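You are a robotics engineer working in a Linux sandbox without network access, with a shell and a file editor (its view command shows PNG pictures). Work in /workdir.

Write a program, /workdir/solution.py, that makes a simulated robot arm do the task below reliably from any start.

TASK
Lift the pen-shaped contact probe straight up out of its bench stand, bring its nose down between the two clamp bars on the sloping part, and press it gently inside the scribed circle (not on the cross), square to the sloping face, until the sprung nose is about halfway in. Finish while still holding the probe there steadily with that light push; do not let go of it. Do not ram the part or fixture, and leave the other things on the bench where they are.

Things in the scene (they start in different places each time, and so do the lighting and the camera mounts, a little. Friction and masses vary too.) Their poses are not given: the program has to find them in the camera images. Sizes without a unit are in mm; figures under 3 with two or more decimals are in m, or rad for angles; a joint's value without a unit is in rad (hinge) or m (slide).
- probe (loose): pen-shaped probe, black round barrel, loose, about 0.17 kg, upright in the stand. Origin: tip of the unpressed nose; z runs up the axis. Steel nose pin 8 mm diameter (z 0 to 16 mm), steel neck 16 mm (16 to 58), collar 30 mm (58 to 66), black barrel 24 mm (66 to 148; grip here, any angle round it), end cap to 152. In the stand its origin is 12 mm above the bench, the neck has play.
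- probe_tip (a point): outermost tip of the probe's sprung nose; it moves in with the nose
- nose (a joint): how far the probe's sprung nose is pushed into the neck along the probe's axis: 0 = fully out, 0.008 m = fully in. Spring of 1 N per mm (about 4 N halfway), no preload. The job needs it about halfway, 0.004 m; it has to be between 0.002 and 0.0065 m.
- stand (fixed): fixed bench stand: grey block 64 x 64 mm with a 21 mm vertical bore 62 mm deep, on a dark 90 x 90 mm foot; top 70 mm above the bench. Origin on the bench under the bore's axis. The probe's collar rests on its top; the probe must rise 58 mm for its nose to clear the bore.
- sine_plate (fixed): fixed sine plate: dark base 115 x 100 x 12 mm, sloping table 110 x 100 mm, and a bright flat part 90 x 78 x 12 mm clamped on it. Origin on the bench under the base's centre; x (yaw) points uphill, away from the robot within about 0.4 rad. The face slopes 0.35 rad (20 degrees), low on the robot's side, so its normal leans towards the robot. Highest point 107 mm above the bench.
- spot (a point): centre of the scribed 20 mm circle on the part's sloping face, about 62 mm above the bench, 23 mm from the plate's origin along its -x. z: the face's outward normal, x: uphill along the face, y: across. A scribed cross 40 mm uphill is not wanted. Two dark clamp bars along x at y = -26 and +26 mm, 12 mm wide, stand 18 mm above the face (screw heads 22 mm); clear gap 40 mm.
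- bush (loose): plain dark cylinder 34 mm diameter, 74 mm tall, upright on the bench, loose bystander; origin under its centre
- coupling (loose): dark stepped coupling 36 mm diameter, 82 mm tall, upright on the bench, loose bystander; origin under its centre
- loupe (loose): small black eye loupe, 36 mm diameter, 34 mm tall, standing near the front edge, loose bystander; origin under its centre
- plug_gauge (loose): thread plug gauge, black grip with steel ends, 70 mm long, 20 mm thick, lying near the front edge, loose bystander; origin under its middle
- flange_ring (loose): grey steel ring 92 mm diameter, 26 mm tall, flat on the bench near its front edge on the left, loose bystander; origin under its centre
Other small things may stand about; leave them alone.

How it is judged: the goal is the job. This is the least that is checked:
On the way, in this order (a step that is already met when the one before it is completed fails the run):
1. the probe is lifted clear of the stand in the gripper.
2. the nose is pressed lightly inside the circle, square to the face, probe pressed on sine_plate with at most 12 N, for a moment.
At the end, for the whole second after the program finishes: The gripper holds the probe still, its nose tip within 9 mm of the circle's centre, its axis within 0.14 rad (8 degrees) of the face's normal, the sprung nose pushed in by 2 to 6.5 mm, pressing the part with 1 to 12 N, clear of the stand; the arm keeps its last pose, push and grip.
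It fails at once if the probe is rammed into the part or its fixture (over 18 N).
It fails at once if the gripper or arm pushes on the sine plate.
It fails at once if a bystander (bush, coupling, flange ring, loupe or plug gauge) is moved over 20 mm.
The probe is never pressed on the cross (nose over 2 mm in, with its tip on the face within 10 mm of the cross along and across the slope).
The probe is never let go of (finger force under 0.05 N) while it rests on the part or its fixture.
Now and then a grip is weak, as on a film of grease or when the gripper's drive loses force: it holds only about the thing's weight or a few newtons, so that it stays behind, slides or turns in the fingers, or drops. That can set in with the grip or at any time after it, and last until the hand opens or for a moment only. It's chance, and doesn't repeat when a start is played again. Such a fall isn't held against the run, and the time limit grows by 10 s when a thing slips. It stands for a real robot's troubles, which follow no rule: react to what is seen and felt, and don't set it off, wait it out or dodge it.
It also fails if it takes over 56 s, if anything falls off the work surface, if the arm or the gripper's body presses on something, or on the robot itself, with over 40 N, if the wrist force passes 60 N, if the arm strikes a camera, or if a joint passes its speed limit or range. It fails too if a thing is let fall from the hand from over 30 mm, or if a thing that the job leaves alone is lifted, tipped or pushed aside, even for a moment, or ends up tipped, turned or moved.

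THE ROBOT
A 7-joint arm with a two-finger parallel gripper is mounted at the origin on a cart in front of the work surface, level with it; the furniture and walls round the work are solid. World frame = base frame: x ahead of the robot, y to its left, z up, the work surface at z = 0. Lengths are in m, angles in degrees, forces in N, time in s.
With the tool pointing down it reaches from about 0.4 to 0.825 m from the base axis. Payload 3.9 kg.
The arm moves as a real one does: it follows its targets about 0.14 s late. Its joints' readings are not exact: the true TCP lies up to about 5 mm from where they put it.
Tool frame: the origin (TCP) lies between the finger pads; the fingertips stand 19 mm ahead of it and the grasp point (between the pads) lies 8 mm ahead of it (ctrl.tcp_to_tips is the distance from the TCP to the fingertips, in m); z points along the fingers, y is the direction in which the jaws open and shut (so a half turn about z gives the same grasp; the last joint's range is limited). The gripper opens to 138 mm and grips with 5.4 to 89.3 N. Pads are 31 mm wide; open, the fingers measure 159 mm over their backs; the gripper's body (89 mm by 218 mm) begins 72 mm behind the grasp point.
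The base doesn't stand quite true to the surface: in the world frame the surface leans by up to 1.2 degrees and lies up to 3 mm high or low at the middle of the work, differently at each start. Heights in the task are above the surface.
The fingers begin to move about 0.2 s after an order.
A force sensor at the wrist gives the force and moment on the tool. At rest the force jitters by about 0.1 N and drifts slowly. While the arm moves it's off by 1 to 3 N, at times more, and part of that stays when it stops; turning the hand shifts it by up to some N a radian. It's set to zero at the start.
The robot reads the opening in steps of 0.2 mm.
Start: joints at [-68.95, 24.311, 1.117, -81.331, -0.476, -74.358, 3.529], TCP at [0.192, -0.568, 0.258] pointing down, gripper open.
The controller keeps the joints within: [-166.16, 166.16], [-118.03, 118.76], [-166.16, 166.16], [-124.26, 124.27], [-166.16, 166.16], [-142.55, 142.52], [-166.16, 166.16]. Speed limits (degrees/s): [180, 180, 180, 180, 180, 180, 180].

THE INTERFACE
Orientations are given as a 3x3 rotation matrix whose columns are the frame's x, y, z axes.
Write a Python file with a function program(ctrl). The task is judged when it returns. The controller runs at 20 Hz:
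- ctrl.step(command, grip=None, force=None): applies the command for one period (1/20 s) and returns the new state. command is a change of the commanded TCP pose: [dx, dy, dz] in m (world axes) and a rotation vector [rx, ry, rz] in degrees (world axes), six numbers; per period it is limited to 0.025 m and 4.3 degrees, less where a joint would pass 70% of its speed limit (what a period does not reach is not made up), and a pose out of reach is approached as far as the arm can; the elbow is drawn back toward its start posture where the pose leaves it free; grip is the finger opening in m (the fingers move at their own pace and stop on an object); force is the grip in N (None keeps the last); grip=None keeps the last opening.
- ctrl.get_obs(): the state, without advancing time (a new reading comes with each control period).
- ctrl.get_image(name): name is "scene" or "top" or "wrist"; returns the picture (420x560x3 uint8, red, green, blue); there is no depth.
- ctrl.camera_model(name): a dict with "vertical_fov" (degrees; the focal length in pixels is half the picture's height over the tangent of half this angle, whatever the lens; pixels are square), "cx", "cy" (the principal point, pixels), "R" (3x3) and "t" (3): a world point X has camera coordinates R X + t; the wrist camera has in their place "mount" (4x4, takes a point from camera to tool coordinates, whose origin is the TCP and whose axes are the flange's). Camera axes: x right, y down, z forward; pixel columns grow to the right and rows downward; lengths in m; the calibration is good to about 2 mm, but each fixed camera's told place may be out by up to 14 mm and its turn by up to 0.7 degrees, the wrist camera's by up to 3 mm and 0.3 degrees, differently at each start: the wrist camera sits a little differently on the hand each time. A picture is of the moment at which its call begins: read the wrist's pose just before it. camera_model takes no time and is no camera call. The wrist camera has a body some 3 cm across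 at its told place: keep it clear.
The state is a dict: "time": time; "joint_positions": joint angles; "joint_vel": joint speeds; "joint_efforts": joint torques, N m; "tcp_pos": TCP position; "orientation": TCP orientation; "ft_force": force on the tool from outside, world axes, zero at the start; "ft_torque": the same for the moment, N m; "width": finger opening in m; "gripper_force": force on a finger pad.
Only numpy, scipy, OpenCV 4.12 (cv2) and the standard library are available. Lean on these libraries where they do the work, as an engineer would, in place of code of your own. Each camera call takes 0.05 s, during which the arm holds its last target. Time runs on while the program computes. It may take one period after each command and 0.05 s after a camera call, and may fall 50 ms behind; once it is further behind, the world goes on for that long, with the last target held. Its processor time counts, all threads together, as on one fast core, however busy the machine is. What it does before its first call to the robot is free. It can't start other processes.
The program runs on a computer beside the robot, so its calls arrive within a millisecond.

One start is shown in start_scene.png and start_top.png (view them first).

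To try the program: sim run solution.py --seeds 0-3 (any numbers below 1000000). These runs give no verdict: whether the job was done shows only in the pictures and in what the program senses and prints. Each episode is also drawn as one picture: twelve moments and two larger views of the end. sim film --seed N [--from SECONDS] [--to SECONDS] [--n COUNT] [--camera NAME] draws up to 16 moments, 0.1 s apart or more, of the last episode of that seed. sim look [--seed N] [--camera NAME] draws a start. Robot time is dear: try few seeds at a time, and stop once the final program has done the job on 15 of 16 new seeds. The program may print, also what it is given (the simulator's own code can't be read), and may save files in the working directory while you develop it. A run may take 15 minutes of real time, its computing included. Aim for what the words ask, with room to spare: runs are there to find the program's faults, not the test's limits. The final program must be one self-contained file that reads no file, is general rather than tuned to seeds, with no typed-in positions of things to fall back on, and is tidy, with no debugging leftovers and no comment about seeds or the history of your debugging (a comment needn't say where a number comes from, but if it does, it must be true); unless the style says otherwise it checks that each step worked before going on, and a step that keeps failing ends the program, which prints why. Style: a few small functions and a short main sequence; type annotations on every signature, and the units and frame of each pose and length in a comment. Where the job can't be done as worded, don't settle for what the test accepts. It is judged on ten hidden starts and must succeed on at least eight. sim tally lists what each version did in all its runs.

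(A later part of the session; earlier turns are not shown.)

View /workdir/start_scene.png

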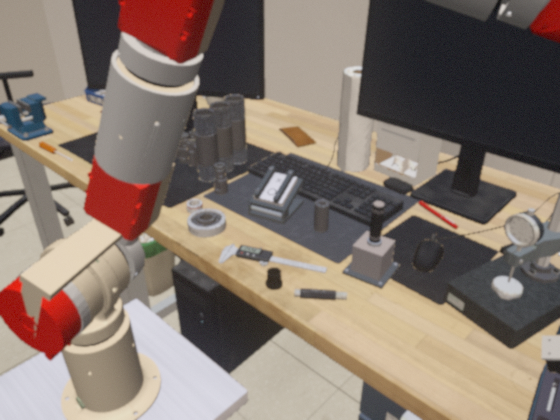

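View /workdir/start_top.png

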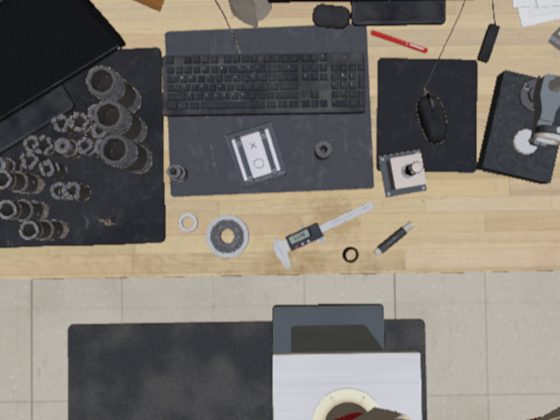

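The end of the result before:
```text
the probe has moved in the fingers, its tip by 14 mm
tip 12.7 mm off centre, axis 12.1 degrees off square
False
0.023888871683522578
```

```bash
cd /workdir; cat > inj.py <<'E'
_S={'from':None,'over':False}
def _arm(name,delay):
    f=globals()[name]
    def g(arm,*a):
        if _S['from'] is None: _S['from']=arm.obs['time']+delay
        return f(arm,*a)
    globals()[name]=g
def INJECT(s,k):
    t=s.c.get_obs()['time']
    if _S['from'] is None or t<_S['from'] or _S['over']: return k
    if k.get('grip',0)>.03: _S['over']=True;return k
    if t>_S['from']+DUR: _S['over']=True;return dict(grip=0.,force=40.)
    return dict(grip=WID,force=40.)
E
mk(){ (cat solution.py harness.py inj.py; echo "$2") > $1.py; }
mk dc "_arm('carry',0.8);DUR=99;WID=.02388"; mk dd "_arm('carry',0.8);DUR=.3;WID=.0240"; mk de "_arm('press',2.2);DUR=99;WID=.02390"; mk df "_arm('press',0);DUR=99;WID=.02388"
sim run dc.py --seeds 3; sim run dd.py --seeds 0; sim run de.py --seeds 1; sim run df.py --seeds 6
```

```text
seed 3: ran (43.07 s, 0.82 s of it while the program computed)
  peaks (forces smoothed over 0.04 s; joint_speed as a share of its limit): {'wrist_N': 6.05, 'joint_speed': 0.24}
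  printed:
    the probe has moved in the fingers, its tip by 4 mm
    the fingers have lost their force: taking a fresh grip
    the probe has moved in the fingers, its tip by 3 mm
    pushing steadily with 4.1 N
    tip 1.0 mm off centre, axis 1.1 degrees off square
    done: the probe is held pressed in the circle
    after (dx dy dz mm, dFz): [[0.0, -0.0, -0.0, 0.02], [0.0, -0.0, -0.0, 0.01], [0.0, -0.0, -0.0, -0.01]]
    /workdir/d/run_174583_10584.pkl minJ4 -119.3
    4.0 part 0.91 [ 498.5 -109.7   55.3] | 7.3 stand 0.81 [528.3 174.4  13.3] | 10.0 probe 0.86 h[ 18.1   0.4 185.3] -6.5 | 12.1 probe 0.97 h[ 10.6   0.5 105.2] -6.7 | 13.0 probe 0.97 h[ 10.7   0.4 105.2] -6.7 | 14.1 probe 0.97 h[ 10.7   0.5 105.2] -6.8 | 15.0 probe 0.97 h[ 10.8   0.5 105.3] -6.8 | 17.2 probe 0.96 h[  7.1   0.4 105.5] -4.6 | 17.5 probe 0.96 h[  6.8   0.3 105.6] -4.4 | 20.0 probe 0.93 h[  3.6   0.4 105.8] -2.6 | 21.6 probe 0.92 h[  3.6   0.4 105.8] -2.6 | 23.6 probe 0.92 h[  3.5   0.4 105.8] -2.5 | 26.0 probe 0.86 h[ 18.1  -0.6 185.4] -6.4 | 28.1 probe 0.97 h[ 10.1   0.5 105.6] -6.7 | 29.0 probe 0.96 h[ 10.6   0.5 105.6] -6.9 | 30.1 probe 0.96 h[ 10.6   0.5 105.6] -6.9 | 31.1 probe 0.96 h[ 10.5   0.5 105.6] -6.9 | 33.2 probe 0.96 h[ 10.5   0.5 105.6] -6.9 | 34.1 probe 0.96 h[ 10.4   0.5 105.6] -6.8 | 35.7 probe 0.96 h[ 10.4   0.4 105.5] -6.9 | 35.7 beyond 0.95 [ 498.8 -110.1   55.4] | 40.2 probe 0.96 h[ 10.4   0.5 105.5] -6.8 | 40.2 beyond 0.96 [ 498.7 -110.2   55.4] | 40.3 probe 0.96 h[ 10.1   0.8 110.6] -8.0
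seed 3 drawn, picture: /workdir/pics/film_27_3.png
1 run
seed 0: ran (23.3 s, 0.65 s of it while the program computed)
  peaks (forces smoothed over 0.04 s; joint_speed as a share of its limit): {'wrist_N': 3.55, 'joint_speed': 0.39}
  printed:
    the probe is no longer between the fingers: taking a fresh grip
    the probe is no longer between the fingers
    stopped: the probe is not standing in its stand
    after (dx dy dz mm, dFz): [[0.06, 0.01, -0.01, -0.12], [0.06, 0.01, -0.0, -0.12], [0.06, 0.01, -0.0, -0.12]]
    /workdir/d/run_175339_12195.pkl minJ4 -118.9
    4.5 part 0.90 [539.5 185.4  63.5] | 7.8 stand 0.74 [569.  -71.7  14.1] | 9.8 probe 0.81 h[ 16.6   1.2 186.9] -5.3 | 12.7 probe 0.93 h[ 11.    1.4 104.6] -5.7 | 13.6 probe 0.93 h[ 11.    1.4 104.7] -5.8 | 14.7 probe 0.93 h[ 11.    1.5 104.6] -5.7 | 15.6 probe 0.93 h[ 11.1   1.5 104.7] -5.8 | 20.5 probe 0.44 h[  8.8  -0.4 185.3] 3.4
seed 0 drawn, picture: /workdir/pics/film_28_0.png
1 run
seed 1: ran (28.39 s, 0.69 s of it while the program computed)
  peaks (forces smoothed over 0.04 s; joint_speed as a share of its limit): {'wrist_N': 2.73, 'joint_speed': 0.35}
  printed:
    pushing steadily with 4.2 N
    tip 1.0 mm off centre, axis 0.9 degrees off square
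    done: the probe is held pressed in the circle
    after (dx dy dz mm, dFz): [[0.0, 0.0, -0.0, 0.04], [0.0, -0.0, -0.0, 0.09], [0.0, -0.0, -0.0, 0.07]]
    /workdir/d/run_176311_12101.pkl minJ4 -115.9
    4.2 part 0.91 [ 514.6 -115.6   59. ] | 7.8 stand 0.76 [556.2 233.6  14. ] | 10.6 probe 0.82 h[ 1.570e+01 -1.000e-01  1.855e+02] -4.3 | 12.7 probe 0.89 h[ 10.2  -1.9 105.4] -4.2 | 13.6 probe 0.89 h[ 10.2  -1.8 105.4] -4.2 | 14.7 probe 0.89 h[ 10.2  -1.9 105.4] -4.2 | 15.6 probe 0.89 h[ 10.3  -1.9 105.5] -4.2 | 18.2 probe 0.87 h[ 10.3  -1.9 105.4] -4.3 | 19.0 probe 0.87 h[ 10.3  -1.9 105.4] -4.3 | 20.6 probe 0.88 h[ 10.3  -1.9 105.4] -4.2 | 20.6 beyond 0.92 [ 514.6 -115.4   59. ] | 25.5 probe 0.88 h[ 10.3  -1.9 104.7] -4.2 | 25.5 beyond 0.94 [ 514.8 -115.5   59.1] | 25.6 probe 0.89 h[  9.9  -1.7 109.7] -5.2
seed 1 drawn, picture: /workdir/pics/film_29_1.png
1 run
seed 6: ran (33.5 s, 0.5 s of it while the program computed)
  peaks (forces smoothed over 0.04 s; joint_speed as a share of its limit): {'wrist_N': 5.43, 'joint_speed': 0.28}
  printed:
    the fingers have lost their force: taking a fresh grip
    pushing steadily with 4.2 N
    tip 2.6 mm off centre, axis 0.2 degrees off square
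    done: the probe is held pressed in the circle
    after (dx dy dz mm, dFz): [[-0.06, 0.07, 0.0, -0.05], [0.34, -0.08, -0.21, 0.15], [0.46, -0.14, -0.27, 0.2]]
    /workdir/d/run_177385_8173.pkl minJ4 -119.9
    4.4 part 0.89 [533.7 184.3  63.7] | 7.7 stand 0.82 [583.5 -94.1  18.4] | 9.8 probe 0.84 h[ 16.   -0.8 185.4] -4.2 | 11.9 probe 0.90 h[  9.8   1.2 105.4] -3.9 | 12.3 probe 0.90 h[  9.9   1.2 105.6] -3.9 | 12.4 probe 0.90 h[  9.9   1.2 105.6] -3.9 | 15.6 probe 0.83 h[ 16.2   1.3 183.8] -4.3 | 17.6 probe 0.90 h[  9.9   1.2 104. ] -4.0 | 18.4 probe 0.90 h[ 10.7   1.2 104. ] -4.4 | 19.6 probe 0.90 h[ 10.4   1.2 104. ] -4.3 | 20.5 probe 0.90 h[ 10.5   1.3 104. ] -4.3 | 22.7 probe 0.88 h[ 10.5   1.3 103.9] -4.3 | 23.4 probe 0.88 h[ 10.5   1.3 103.9] -4.3 | 26.1 probe 0.88 h[ 10.4   1.3 103.8] -4.3 | 26.1 beyond 0.93 [533.8 184.2  63.7] | 30.7 probe 0.87 h[  9.    1.4 103.6] -3.5 | 30.7 beyond 0.94 [533.9 184.2  63.8] | 30.7 probe 0.87 h[  8.2   1.7 109.8] -4.5
seed 6 drawn, picture: /workdir/pics/film_30_6.png
1 run
```

View /workdir/pics/film_28_0.png

```bash
cd /workdir; cat solution.py; awk 'length>100' solution.py
```

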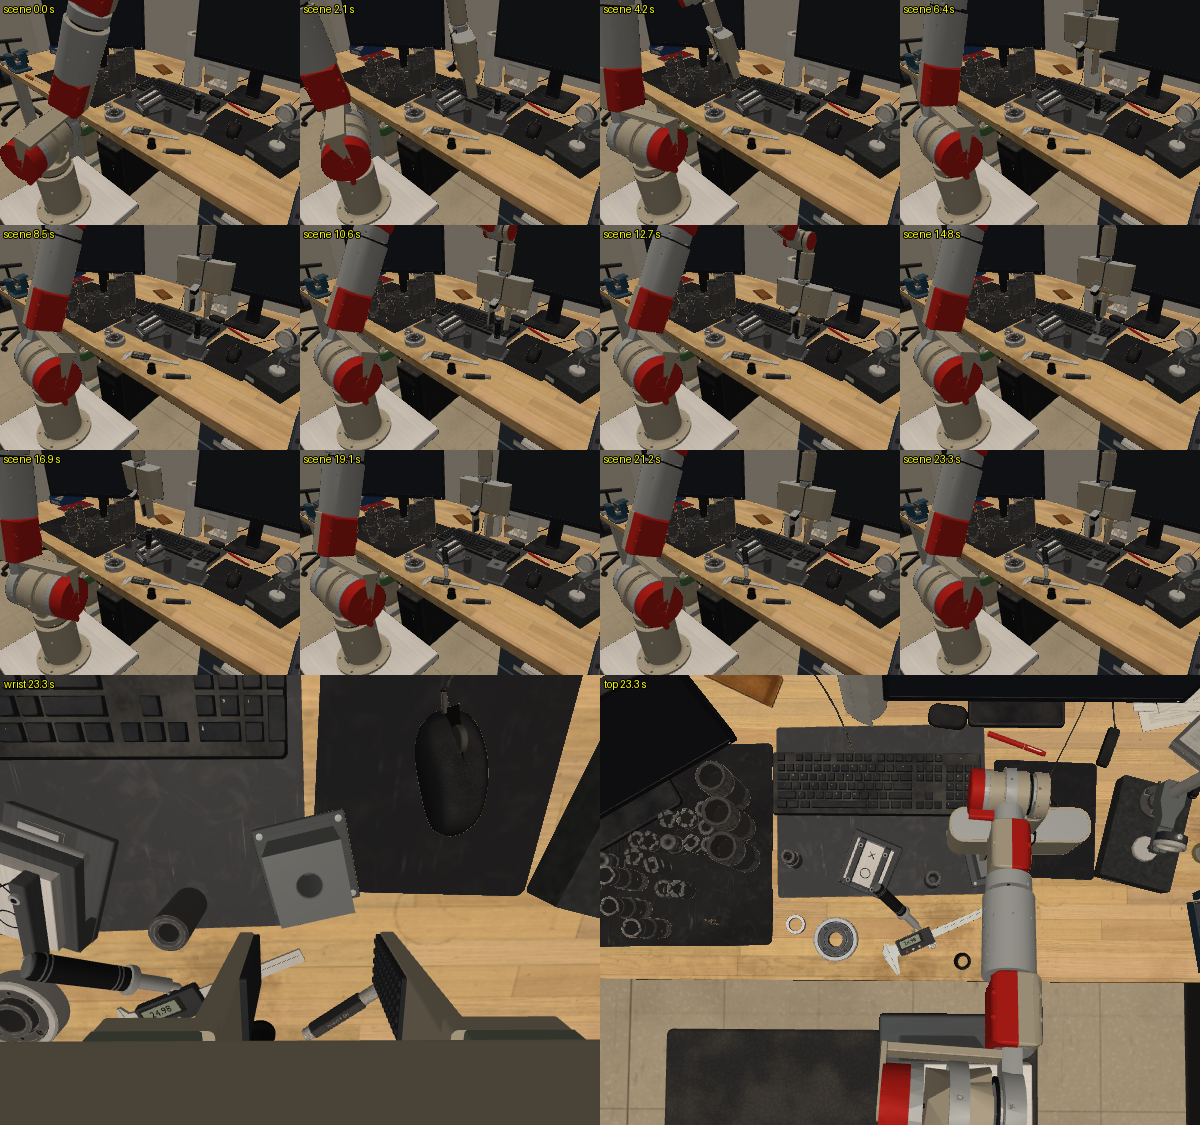

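```text
"""Take the contact probe out of its stand and hold it pressed, lightly and square, in the circle.

Lengths are in m, angles in rad and forces in N unless a comment says otherwise.
A pose is a 4x4 matrix that takes points from a thing's own frame to the world frame or, where
it is called `held`, to the tool frame.
"""
from typing import Any, Callable, NamedTuple, Optional, Sequence

import cv2
import numpy as np
from numpy.typing import ArrayLike
from scipy.ndimage import map_coordinates
from scipy.optimize import minimize
from scipy.spatial.transform import Rotation

PERIOD = 0.05            # s
SLOPE = 0.35             # of the part's face
SPOT_HEIGHT = 0.062      # circle's centre above the bench
SPOT_OFFSET = 0.023      # circle's centre downhill of the plate's origin
STAND_TOP = 0.070        # above the bench
SEATED_TIP = 0.012       # probe's tip above the bench when it is in the stand
GRASP_Z = 0.098          # where the pads go, along the probe from its tip
GRASP_AHEAD = 0.008      # grasp point ahead of the TCP, along the tool's z
GRASP_LEAN = 0.10        # hand against probe; keeps the elbow off its limit at a near plate
CARRY_TIP = 0.16         # probe's tip above the bench in transit
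OPENING = 0.06           # of the fingers round the barrel
BARREL = 0.024           # diameter
GRIP, HARD_GRIP = 40.0, 80.0
PUSH = 4.0               # puts the nose halfway in
NOSE_RATE = 1000.0       # N/m
STANDOFF = 0.016         # tip above the face, along its normal, where the press begins
MAX_SLIDE = 0.040        # how far beyond the expected touch the press may feed
VISIBLE_ROWS = 318       # the hand hides the wrist picture below about this row
MIN_MATCH = 0.52         # correlation at which a thing counts as seen by the wrist camera
MIN_TOP_MATCH = 0.65     # the same for the top camera
TRIES = 4


class Failure(Exception):
    """The job cannot go on."""


class Setback(Exception):
    """This try has gone wrong, but a fresh grip may cure it."""


# ---------------------------------------------------------------- poses

def pose(xyz: ArrayLike = (0, 0, 0), yaw: float = 0.0, pitch: float = 0.0) -> np.ndarray:
    """Frame at xyz, turned by yaw about z and then by pitch about its own y."""
    out = np.eye(4)
    out[:3, :3] = Rotation.from_euler("ZY", [yaw, pitch]).as_matrix()
    out[:3, 3] = xyz
    return out


def along(frame: np.ndarray, distance: float) -> np.ndarray:
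    """The frame shifted along its own z."""
    return frame @ pose((0, 0, distance))


def offset(start: np.ndarray, end: np.ndarray) -> np.ndarray:
    """Shift and rotation vector from one pose to another, in the axes of their common frame."""
    turn = Rotation.from_matrix(end[:3, :3] @ start[:3, :3].T).as_rotvec()
    return np.r_[end[:3, 3] - start[:3, 3], turn]


def shifted(start: np.ndarray, change: np.ndarray) -> np.ndarray:
    """The pose that lies at the given offset() from start."""
    out = pose(start[:3, 3] + change[:3])
    out[:3, :3] = Rotation.from_rotvec(change[3:]).as_matrix() @ start[:3, :3]
    return out


def angle_between(a: np.ndarray, b: np.ndarray) -> float:
    """Angle between the z axes of two poses."""
    return float(np.arccos(np.clip(a[:3, 2] @ b[:3, 2], -1, 1)))


FLIP = np.diag([1.0, -1.0, -1.0, 1.0])   # half turn about x: z up <-> z along the fingers
# The probe in the tool frame as the grasp is planned.
PLANNED_HOLD = along(pose((0, 0, GRASP_AHEAD)) @ FLIP @ pose(pitch=-GRASP_LEAN), -GRASP_Z)


# ---------------------------------------------------------------- arm

class Arm:
    """Smooth motion of the TCP, and what the hand feels."""

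    def __init__(self, ctrl: Any) -> None:
        self.ctrl = ctrl
        self.obs = ctrl.get_obs()
        self.goal = self.tcp()       # world pose at which the TCP is wanted now
        self.held = PLANNED_HOLD     # the probe in the tool frame, as last seen
        self.slips = 0               # how often it has been seen to move in this grip

    def tcp(self) -> np.ndarray:
        """World pose of the TCP as the joints report it."""
        out = pose(self.obs["tcp_pos"])
        out[:3, :3] = self.obs["orientation"]
        return out

    def has_probe(self) -> bool:
        return abs(self.obs["width"] - BARREL) < 0.004

    def grip_is_weak(self) -> bool:
        return self.obs["gripper_force"] < 0.5 * GRIP

    def step(self, change: np.ndarray, **fingers: float) -> None:
        """Shift the goal by an offset() in world axes, in one period."""
        self.obs = self.ctrl.step(np.r_[change[:3], np.degrees(change[3:])], **fingers)
        self.goal = shifted(self.goal, change)

    def wait(self, seconds: float, **fingers: float) -> np.ndarray:
        """Keep the goal; returns the mean wrist force (world axes)."""
        forces = []
        for _ in range(round(seconds / PERIOD)):
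            self.step(np.zeros(6), **fingers)
            forces.append(self.obs["ft_force"])
        return np.mean(forces, axis=0)

    def freeze(self, seconds: float) -> np.ndarray:
        """Like wait(), but as after the program's end: with no commands the elbow stays put."""
        forces = []
        for _ in range(round(seconds / PERIOD)):
            self.ctrl.get_image("wrist")
            self.obs = self.ctrl.get_obs()
            forces.append(self.obs["ft_force"])
        return np.mean(forces, axis=0)

    def move(self, goal: np.ndarray, speed: float = 0.25,
             stop: Optional[Callable[[], bool]] = None) -> bool:
        """Take the TCP straight to a world pose at about `speed` m/s; False if stop() ended it."""
        change = offset(self.goal, goal)
        seconds = 0.4 + max(np.linalg.norm(change[:3]) / speed, np.linalg.norm(change[3:]) / 0.7)
        progress = (1 - np.cos(np.linspace(0, np.pi, int(seconds / PERIOD) + 1))) / 2
        for share in np.diff(progress):
            self.step(share * change)
            if stop and stop():
                return False
        return True

    def place(self, probe: np.ndarray, speed: float = 0.25,
              stop: Optional[Callable[[], bool]] = None) -> bool:
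        """move() such that the probe, as it is held, comes to a world pose."""
        return self.move(probe @ np.linalg.inv(self.held), speed, stop)

    def lift_tip_to(self, z: float, speed: float = 0.15,
                    stop: Optional[Callable[[], bool]] = None) -> bool:
        """move() straight up until the held probe's tip is at world height z, or stay if higher."""
        rise = z - (self.goal @ self.held)[2, 3]
        return rise < 0.001 or self.move(pose((0, 0, rise)) @ self.goal, speed, stop)

    def come_to_rest(self) -> None:
        self.wait(0.2)
        for _ in range(8):
            before = self.obs["tcp_pos"]
            self.wait(0.2)
            if np.linalg.norm(self.obs["tcp_pos"] - before) < 0.0008:
                return

    def settle(self) -> None:
        """Come to rest, and make up what the reported pose lacks of the goal."""
        goal = self.goal
        for tolerance in (0.0015, 0.002, 0.003, 0.005):
            self.come_to_rest()
            miss = np.linalg.norm(offset(self.tcp(), goal)[:3])
            if miss < tolerance and angle_between(self.tcp(), goal) < 0.015:
                return
            self.goal = self.tcp()
            self.move(goal)
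        raise Failure(f"the arm stays {miss * 1000:.0f} mm from where it is wanted")

    def bump_guard(self, limit: float) -> Callable[[], bool]:
        """A test for the wrist force having changed by more than limit from now."""
        rest = self.wait(0.1)
        return lambda: bool(np.linalg.norm(self.obs["ft_force"] - rest) > limit)


# ---------------------------------------------------------------- vision

class View(NamedTuple):
    colour: np.ndarray       # the picture
    grey: np.ndarray         # what models are matched against
    projection: np.ndarray   # 3x4, from world points to homogeneous pixels
    tcp: np.ndarray          # world pose of the TCP when it was taken


def look(arm: Arm, camera: str) -> View:
    model = arm.ctrl.camera_model(camera)
    arm.obs = arm.ctrl.get_obs()
    colour = arm.ctrl.get_image(camera).astype(np.float32)
    focal = colour.shape[0] / 2 / np.tan(np.radians(model["vertical_fov"]) / 2)
    lens = np.array([[focal, 0, model["cx"]], [0, focal, model["cy"]], [0, 0, 1]])
    if "mount" in model:
        to_camera = np.linalg.inv(arm.tcp() @ model["mount"])[:3]
    else:
        to_camera = np.c_[model["R"], model["t"]]
    return View(colour, cv2.cvtColor(colour, cv2.COLOR_RGB2GRAY), lens @ to_camera, arm.tcp())


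def outlines(view: View) -> View:
    """The view with the strength of its colour edges in place of its brightness."""
    across, down = (cv2.Sobel(view.colour, cv2.CV_32F, *order) for order in ((1, 0), (0, 1)))
    return view._replace(grey=np.minimum(np.hypot(across, down).max(axis=2), 150))


def plate_pattern(x: np.ndarray, y: np.ndarray) -> tuple[np.ndarray, np.ndarray]:
    """The part from above, in the plate's frame: where it is bright, and where that is known."""
    part = (abs(x) < 0.042) & (abs(y) < 0.039)
    return part & (abs(abs(y) - 0.026) > 0.006), (abs(x) < 0.050) & (abs(y) < 0.048)


def stand_pattern(x: np.ndarray, y: np.ndarray) -> tuple[np.ndarray, np.ndarray]:
    """The stand from above, in its own frame: where it is bright, and where that is known."""
    square = np.maximum(abs(x), abs(y))
    return (square < 0.032) & (np.hypot(x, y) > 0.009), square < 0.041


def survey(view: View, name: str, pattern: Callable, yaws: np.ndarray) -> tuple[np.ndarray, float]:
    """Rough world (x, y) and yaw of a pattern, sought all over the bench within reach."""
    cell, corner, half = 0.0025, np.array([0.33, -0.50]), 26   # map of the plane z = STAND_TOP
    to_world = np.array([[cell, 0, corner[0]], [0, cell, corner[1]], [0, 0, STAND_TOP], [0, 0, 1]])
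    bench = cv2.warpPerspective(view.grey, view.projection @ to_world, (200, 400),
                                flags=cv2.WARP_INVERSE_MAP | cv2.INTER_LINEAR)
    x, y = np.meshgrid(*2 * [cell * np.arange(-half, half + 1)])
    matches = []
    for yaw in yaws:
        c, s = np.cos(yaw), np.sin(yaw)
        bright, known = np.float32(pattern(c * x + s * y, c * y - s * x))
        scores = cv2.matchTemplate(bench, cv2.GaussianBlur(bright, (0, 0), 0.7),
                                   cv2.TM_CCOEFF_NORMED, mask=known)
        _, score, _, place = cv2.minMaxLoc(np.nan_to_num(scores, posinf=0, neginf=0))
        matches.append((score, place, yaw))
    score, place, yaw = max(matches)
    if score < MIN_TOP_MATCH:
        raise Failure(f"the {name} is not to be seen from above (match {score:.2f})")
    return corner + cell * (np.array(place) + half), yaw


def arcs(radii: ArrayLike, heights: ArrayLike, angles: ArrayLike, shade: float,
         centre_x: float = 0.0) -> np.ndarray:
    """Model rows (x, y, z in m; brightness 0..1) on arcs about z, given in mm and degrees."""
    r, z, a = (v.ravel() for v in np.meshgrid(radii, heights, np.radians(angles)))
    return np.c_[np.c_[centre_x + r * np.cos(a), r * np.sin(a), z] / 1000, np.full(len(r), shade)]


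def lattice(xs: ArrayLike, ys: ArrayLike, height: float, shade: float) -> np.ndarray:
    """Model rows (x, y, z in m; brightness 0..1) on a level grid, given in mm."""
    x, y, z = (v.ravel() for v in np.meshgrid(xs, ys, [height]))
    return np.c_[np.c_[x, y, z] / 1000, np.full(len(x), shade)]


ROUND, FRONT = np.arange(0, 360, 12), np.arange(-54, 55, 6)   # degrees
GAP, SIDE = np.arange(-15, 16, 3), np.arange(-28, 29, 4)      # mm
# The part, in the spot's frame.
PART = np.vstack([
    arcs(10, 0, ROUND, 0), arcs([7.5, 12.5], 0, ROUND, 1),                       # circle
    arcs([0, 2, 4, 6], 0, [45, 135, 225, 315], 0, centre_x=40),                  # cross
    arcs([4, 7], 0, [0, 90, 180, 270], 1, centre_x=40),
    lattice([-24, 64], GAP, 0, 1), lattice([-26, 66], GAP, 0, 0),                # face's ends
    lattice(np.arange(-20, 61, 5), [-16, 16], 0, 1),
    lattice(np.arange(-10, 51, 5), [-26, 26], 18, 0)])                           # clamp bars
PART_BEYOND_PROBE = PART[PART[:, 0] > 0.002]
# The edges of the stand's top, in the frame of a probe seated in it.
STAND_EDGES = np.vstack([lattice(*axes, 58, shade) for half, shade in ((29, 0), (32, 1), (35, 0))
                         for axes in (([-half, half], SIDE), (SIDE, [-half, half]))])
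# The probe's side that faces +x, in the probe's frame.
PROBE = np.vstack([
    arcs(13.4, 66, 0.8 * FRONT, 1), arcs(15, 62, FRONT[3:-3], 0.45),             # collar
    arcs(11.9, [73.2, 76.8, 135.2, 139.2], FRONT, 0.65),                         # bright rings
    arcs(11.9, [69.5, 81, 105, 132, 137.2, 142.2], FRONT[2:-2], 0.1),            # barrel
    arcs(9.7, 152, 1.3 * FRONT, 0.75), arcs(11.1, 152, 1.3 * FRONT, 0.3)])       # end cap's rim
GRID = np.array([0.0015, 0.0015, 0.003, 0.05, 0.025])   # search steps: x, y, z, yaw, pitch


def correlate(grey: np.ndarray, projection: np.ndarray, model: np.ndarray,
              trials: np.ndarray) -> np.ndarray:
    """How well the model's shades match the picture for each trial (x, y, z, yaw, pitch)."""
    turns = projection[:, :3] @ Rotation.from_euler("ZY", trials[:, 3:]).as_matrix()
    points = model[:, :3].T + trials[:, :3, None]
    u, v, w = (turns @ points + projection[:, 3:]).transpose(1, 0, 2)
    visible = v / w < VISIBLE_ROWS
    count = visible.sum(axis=1, keepdims=True) + 1e-9
    seen = map_coordinates(grey, [v / w, u / w], order=1, mode="nearest")
    a, b = (visible * (s - (visible * s).sum(axis=1, keepdims=True) / count)
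            for s in (seen, model[:, 3]))
    score = (a * b).sum(axis=1) / np.sqrt((a * a).sum(axis=1) * (b * b).sum(axis=1) + 1e-9)
    return score * np.minimum(1, count[:, 0] / (0.7 * len(model)))


def fit(view: View, model: np.ndarray, frame: np.ndarray, span: Sequence[float],
        pivot: float = 0.0) -> tuple[np.ndarray, float]:
    """World pose of the model in a wrist view, and its match. It is sought within +-span
    (x, y, z, yaw, pitch) of the world pose `frame`, turning about the point `pivot` up its z
    axis; what has no span is kept fixed."""
    frame, model = along(frame, pivot), model - [0, 0, pivot, 0]
    projection, free = view.projection @ frame, np.array(span) > 0
    axes = [step * np.arange(-n, n + 1) for step, n in zip(GRID, np.floor(span / GRID + 1e-6))]
    trials = np.stack(np.meshgrid(*axes), axis=-1).reshape(-1, 5)
    soft, sharp = (cv2.GaussianBlur(view.grey, (0, 0), sigma) for sigma in (1.5, 0.7))
    best = trials[correlate(soft, projection, model, trials).argmax()]
    basis = np.diag(GRID)[free]
    simplex = np.vstack([np.zeros(len(basis)), 0.7 * np.eye(len(basis))])
    for grey in (soft, sharp):
        result = minimize(lambda p: -correlate(grey, projection, model, (best + p @ basis)[None])[0],
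                          simplex[0], method="Nelder-Mead",
                          options={"initial_simplex": simplex, "xatol": 0.03, "fatol": 1e-3})
        best = best + result.x @ basis
    return along(frame @ pose(yaw=best[3], pitch=best[4]) @ pose(best[:3]), -pivot), -result.fun


def see_resting_probe(view: View, rest: np.ndarray) -> np.ndarray:
    """World pose of the probe, which rests near the world pose `rest` and at its height.
    One picture tells distance poorly, so the height is taken from what the probe rests on."""
    found, score = fit(view, PROBE, rest, (0.009, 0.006, 0, 0, 0.1), GRASP_Z)
    if score < MIN_MATCH:
        raise Setback(f"the probe is not where it should rest (match {score:.2f})")
    return found


def track_probe(arm: Arm) -> View:
    """Look how the probe has slid or turned between the pads, and update arm.held."""
    view = look(arm, "wrist")
    if not arm.has_probe():
        raise Setback("the probe is no longer between the fingers")
    pads = (np.linalg.inv(arm.held) @ [0, 0, GRASP_AHEAD, 1])[2]   # along the probe from its tip
    found, score = fit(view, PROBE, view.tcp @ arm.held, (0, 0.001, 0.06, 0, 0.35), pads)
    if score < MIN_MATCH:
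        raise Failure(f"the probe cannot be made out in the fingers (match {score:.2f})")
    before, arm.held = arm.held, np.linalg.inv(view.tcp) @ found
    tip_shift = np.linalg.norm(offset(before, arm.held)[:3])
    if tip_shift > 0.003:
        arm.slips += 1
        print(f"the probe has moved in the fingers, its tip by {tip_shift * 1000:.0f} mm")
    return view


def check_grip(arm: Arm, slips_allowed: int = 1) -> View:
    """track_probe(), and give up on a grip that feels weak or does not hold."""
    view = track_probe(arm)
    if arm.grip_is_weak():
        raise Setback("the fingers have lost their force")
    if arm.slips > slips_allowed or angle_between(arm.held, PLANNED_HOLD) > 0.25:
        raise Setback("the grip does not hold")
    return view


def see_spot(view: View, spot: np.ndarray) -> np.ndarray:
    """World pose of the spot as it is seen past the probe, near the world pose `spot`."""
    found, score = fit(view, PART_BEYOND_PROBE, spot, (0.0045, 0.0045, 0, 0, 0))
    if score < MIN_MATCH:
        raise Setback(f"the circle is not in sight beyond the probe (match {score:.2f})")
    return found


def misalignment(probe: np.ndarray, spot: np.ndarray) -> tuple[float, float]:
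    """From two world poses: the tip's distance from the spot along the face, and the tilt."""
    return float(np.hypot(*(np.linalg.inv(spot) @ probe)[:2, 3])), angle_between(probe, spot)


# ---------------------------------------------------------------- steps

def at_height(frame: np.ndarray, z: float) -> np.ndarray:
    """The world pose moved straight up or down to z."""
    return pose((0, 0, z - frame[2, 3])) @ frame


def locate_spot(arm: Arm, plate_xy: np.ndarray, yaw: float) -> np.ndarray:
    """World pose of the circle's centre (z: the face's normal), from a close look."""
    rough = pose((*plate_xy, SPOT_HEIGHT), yaw) @ pose((-SPOT_OFFSET, 0, 0))
    slope = pose(pitch=-SLOPE)
    sloping_part = np.c_[PART[:, :3] @ slope[:3, :3].T, PART[:, 3]]
    lookout = along(rough @ slope, 0.04)
    arm.place(at_height(lookout, CARRY_TIP), 0.33)
    arm.place(lookout)
    for _ in range(TRIES):
        arm.wait(0.4)
        found, score = fit(look(arm, "wrist"), sloping_part, rough, (0.045, 0.045, 0.002, 0.05, 0))
        if score > MIN_MATCH:
            arm.place(at_height(lookout, CARRY_TIP))
            return found @ slope
    raise Failure(f"the circle cannot be made out on the part (match {score:.2f})")


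def locate_seat(arm: Arm, stand_xy: np.ndarray, yaw: float) -> np.ndarray:
    """World pose of a probe seated in the stand (axes as the world's), from a close look."""
    rough = pose((*stand_xy, SEATED_TIP))
    arm.place(along(rough, 0.13))
    arm.place(along(rough, 0.10))
    for _ in range(TRIES):
        arm.wait(0.4)
        found, score = fit(outlines(look(arm, "wrist")), STAND_EDGES, rough @ pose(yaw=yaw),
                           (0.045, 0.045, 0.002, 0.05, 0))
        if score > MIN_MATCH:
            return pose(found[:3, 3])
    raise Failure(f"the stand cannot be made out (match {score:.2f})")


def grasp(arm: Arm, seat: np.ndarray) -> None:
    """Grip the barrel of the probe that is seated at a world pose."""
    arm.place(along(seat, 0.08))
    arm.settle()
    try:
        probe = pose(see_resting_probe(look(arm, "wrist"), seat)[:3, 3])
    except Setback as absent:
        raise Failure("the probe is not standing in its stand") from absent
    if not arm.place(probe, 0.12, arm.bump_guard(12.0)):
        raise Failure("the hand struck something on its way down round the probe")
    arm.settle()
    for _ in range(20):
        arm.wait(PERIOD, grip=0.0, force=GRIP)
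        if arm.obs["gripper_force"] > 0.9 * GRIP:
            break
    arm.wait(0.1)
    view = look(arm, "wrist")
    arm.held, arm.slips = np.linalg.inv(view.tcp) @ see_resting_probe(view, seat), 0


def lift(arm: Arm) -> None:
    """Draw the probe straight up out of the bore, checking that it is firmly held."""
    for tip_z, speed in ((SEATED_TIP + 0.025, 0.06), (STAND_TOP + 0.025, 0.1), (CARRY_TIP, 0.15)):
        jammed = arm.bump_guard(15.0)
        if not arm.lift_tip_to(tip_z, speed, lambda: jammed() or arm.grip_is_weak()):
            raise Setback("the probe jams" if jammed() else "the fingers have lost their force")
        check_grip(arm, slips_allowed=0)


def carry(arm: Arm, probe: np.ndarray) -> None:
    """Take the probe, high over the things on the bench, to above a world pose."""
    arm.lift_tip_to(CARRY_TIP)
    arm.place(at_height(probe, CARRY_TIP), 0.2, lambda: not arm.has_probe())
    arm.wait(0.2)


def back_off(arm: Arm, spot: np.ndarray) -> None:
    """Draw the probe away from the face, along the normal of the spot's world pose."""
    arm.move(pose(0.035 * spot[:3, 2]) @ arm.goal, 0.1)


def aim(arm: Arm, spot: np.ndarray) -> None:
    """Bring the tip to just above the spot (a world pose), square to the face."""
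    check_grip(arm)
    arm.place(along(spot, 0.05), 0.15)
    for _ in range(TRIES):
        check_grip(arm)
        if not arm.place(along(spot, STANDOFF), 0.05, arm.bump_guard(4.0)):
            back_off(arm, spot)
            continue
        arm.settle()
        view = check_grip(arm)
        spot = see_spot(view, spot)
        miss, tilt = misalignment(view.tcp @ arm.held, spot)
        if miss < 0.003 and tilt < 0.04:
            return
    raise Setback("the probe does not stay lined up with the circle")


def press(arm: Arm, normal: np.ndarray) -> bool:
    """Feed along -normal (world axes) until the push is PUSH; True if it then holds by itself.
    A probe that slides back in the fingers is fed on until the hand takes the push again."""
    rest = arm.wait(0.4)
    start = touch = arm.obs["tcp_pos"]
    on_target = 0
    for _ in range(220):
        push, here = (arm.obs["ft_force"] - rest) @ normal, arm.obs["tcp_pos"]
        if push < 1.0:
            touch = here
        if (start - here) @ normal > STANDOFF + MAX_SLIDE or not arm.has_probe():
            return False
        feed = 0.11 * (PUSH - push) / NOSE_RATE
        if (touch - here) @ normal > push / NOSE_RATE + 0.001 and push < PUSH - 0.4:
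            feed = 0.0003
        arm.step(np.r_[-normal * feed, 0, 0, 0])
        on_target += abs(push - PUSH) < 0.4
        if on_target == 20:
            first, last = ((arm.freeze(0.5) - rest) @ normal for _ in range(2))
            if abs(last - PUSH) < 0.6 and abs(last - first) < 0.3:
                print(f"pushing steadily with {last:.1f} N")
                return True
            on_target = 10
    return False


def is_in_circle(arm: Arm, spot: np.ndarray) -> bool:
    """Whether the pressed probe is seen well inside the circle and square to the face."""
    view = track_probe(arm)
    spot, probe = see_spot(view, spot), view.tcp @ arm.held
    above_face = (np.linalg.inv(spot) @ probe)[2, 3]
    probe = see_resting_probe(view, along(probe, -above_face - PUSH / NOSE_RATE))
    miss, tilt = misalignment(probe, spot)
    print(f"tip {miss * 1000:.1f} mm off centre, axis {np.degrees(tilt):.1f} degrees off square")
    return miss < 0.006 and tilt < 0.09


def press_in_circle(arm: Arm, spot: np.ndarray) -> None:
    """Aim, press and check by eye; if that does not hold, grip harder and try once more."""
    for _ in range(2):
        aim(arm, spot)
        if press(arm, spot[:3, 2]) and is_in_circle(arm, spot):
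            return
        print("the press is not right: backing off")
        arm.wait(PERIOD, grip=0.0, force=HARD_GRIP)
        back_off(arm, spot)
    raise Setback("the probe does not stay put in the fingers under the push")


def put_back(arm: Arm, seat: np.ndarray) -> None:
    """Lower the probe into the stand, where its world pose is `seat`."""
    def tip() -> np.ndarray:
        """The probe's tip in the seat's frame, by a fresh look."""
        return (np.linalg.inv(seat) @ track_probe(arm).tcp @ arm.held)[:3, 3]

    arm.wait(0.25, grip=0.0, force=HARD_GRIP)
    if np.hypot(*tip()[:2]) > 0.02:
        carry(arm, seat)
    mouth = STAND_TOP - SEATED_TIP
    for _ in range(TRIES):
        x, y, z = tip()
        if z < 0.008:
            return
        if z < mouth or (z < mouth + 0.02 and np.hypot(x, y) < 0.002):
            if not arm.place(along(seat, 0.003), 0.05, arm.bump_guard(7.0)):
                arm.move(pose((0, 0, 0.005)) @ arm.tcp())
            arm.wait(0.2)
        else:
            arm.place(along(seat, mouth + 0.012), 0.15)
            arm.settle()
    if tip()[2] > 0.02:
        raise Failure("the probe will not go back into its stand")


def let_go(arm: Arm, seat: np.ndarray) -> None:
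    """Put the probe back if it is still in the hand, open the fingers and rise clear."""
    try:
        put_back(arm, seat)
    except Setback as lost:
        print(lost)
    arm.wait(0.6, grip=OPENING)
    arm.held = PLANNED_HOLD
    arm.lift_tip_to(seat[2, 3] + 0.08)


def do_job(arm: Arm) -> None:
    arm.wait(0.1, grip=OPENING)
    overhead = look(arm, "top")
    plate_xy, plate_yaw = survey(overhead, "plate", plate_pattern, np.arange(-0.7, 0.71, 0.1))
    stand_xy, stand_yaw = survey(overhead, "stand", stand_pattern, np.arange(0, np.pi / 2, 0.13))
    spot = locate_spot(arm, plate_xy, plate_yaw)
    seat = locate_seat(arm, stand_xy, stand_yaw)
    for _ in range(TRIES):
        try:
            grasp(arm, seat)
            lift(arm)
            carry(arm, along(spot, 0.10))
            press_in_circle(arm, spot)
            return
        except Setback as setback:
            print(f"{setback}: taking a fresh grip")
        let_go(arm, seat)
    raise Failure(f"no success in {TRIES} grips")


def program(ctrl: Any) -> None:
    try:
        do_job(Arm(ctrl))
        print("done: the probe is held pressed in the circle")
    except Failure as failure:
        print(f"stopped: {failure}")
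        result = minimize(lambda p: -correlate(grey, projection, model, (best + p @ basis)[None])[0],
```

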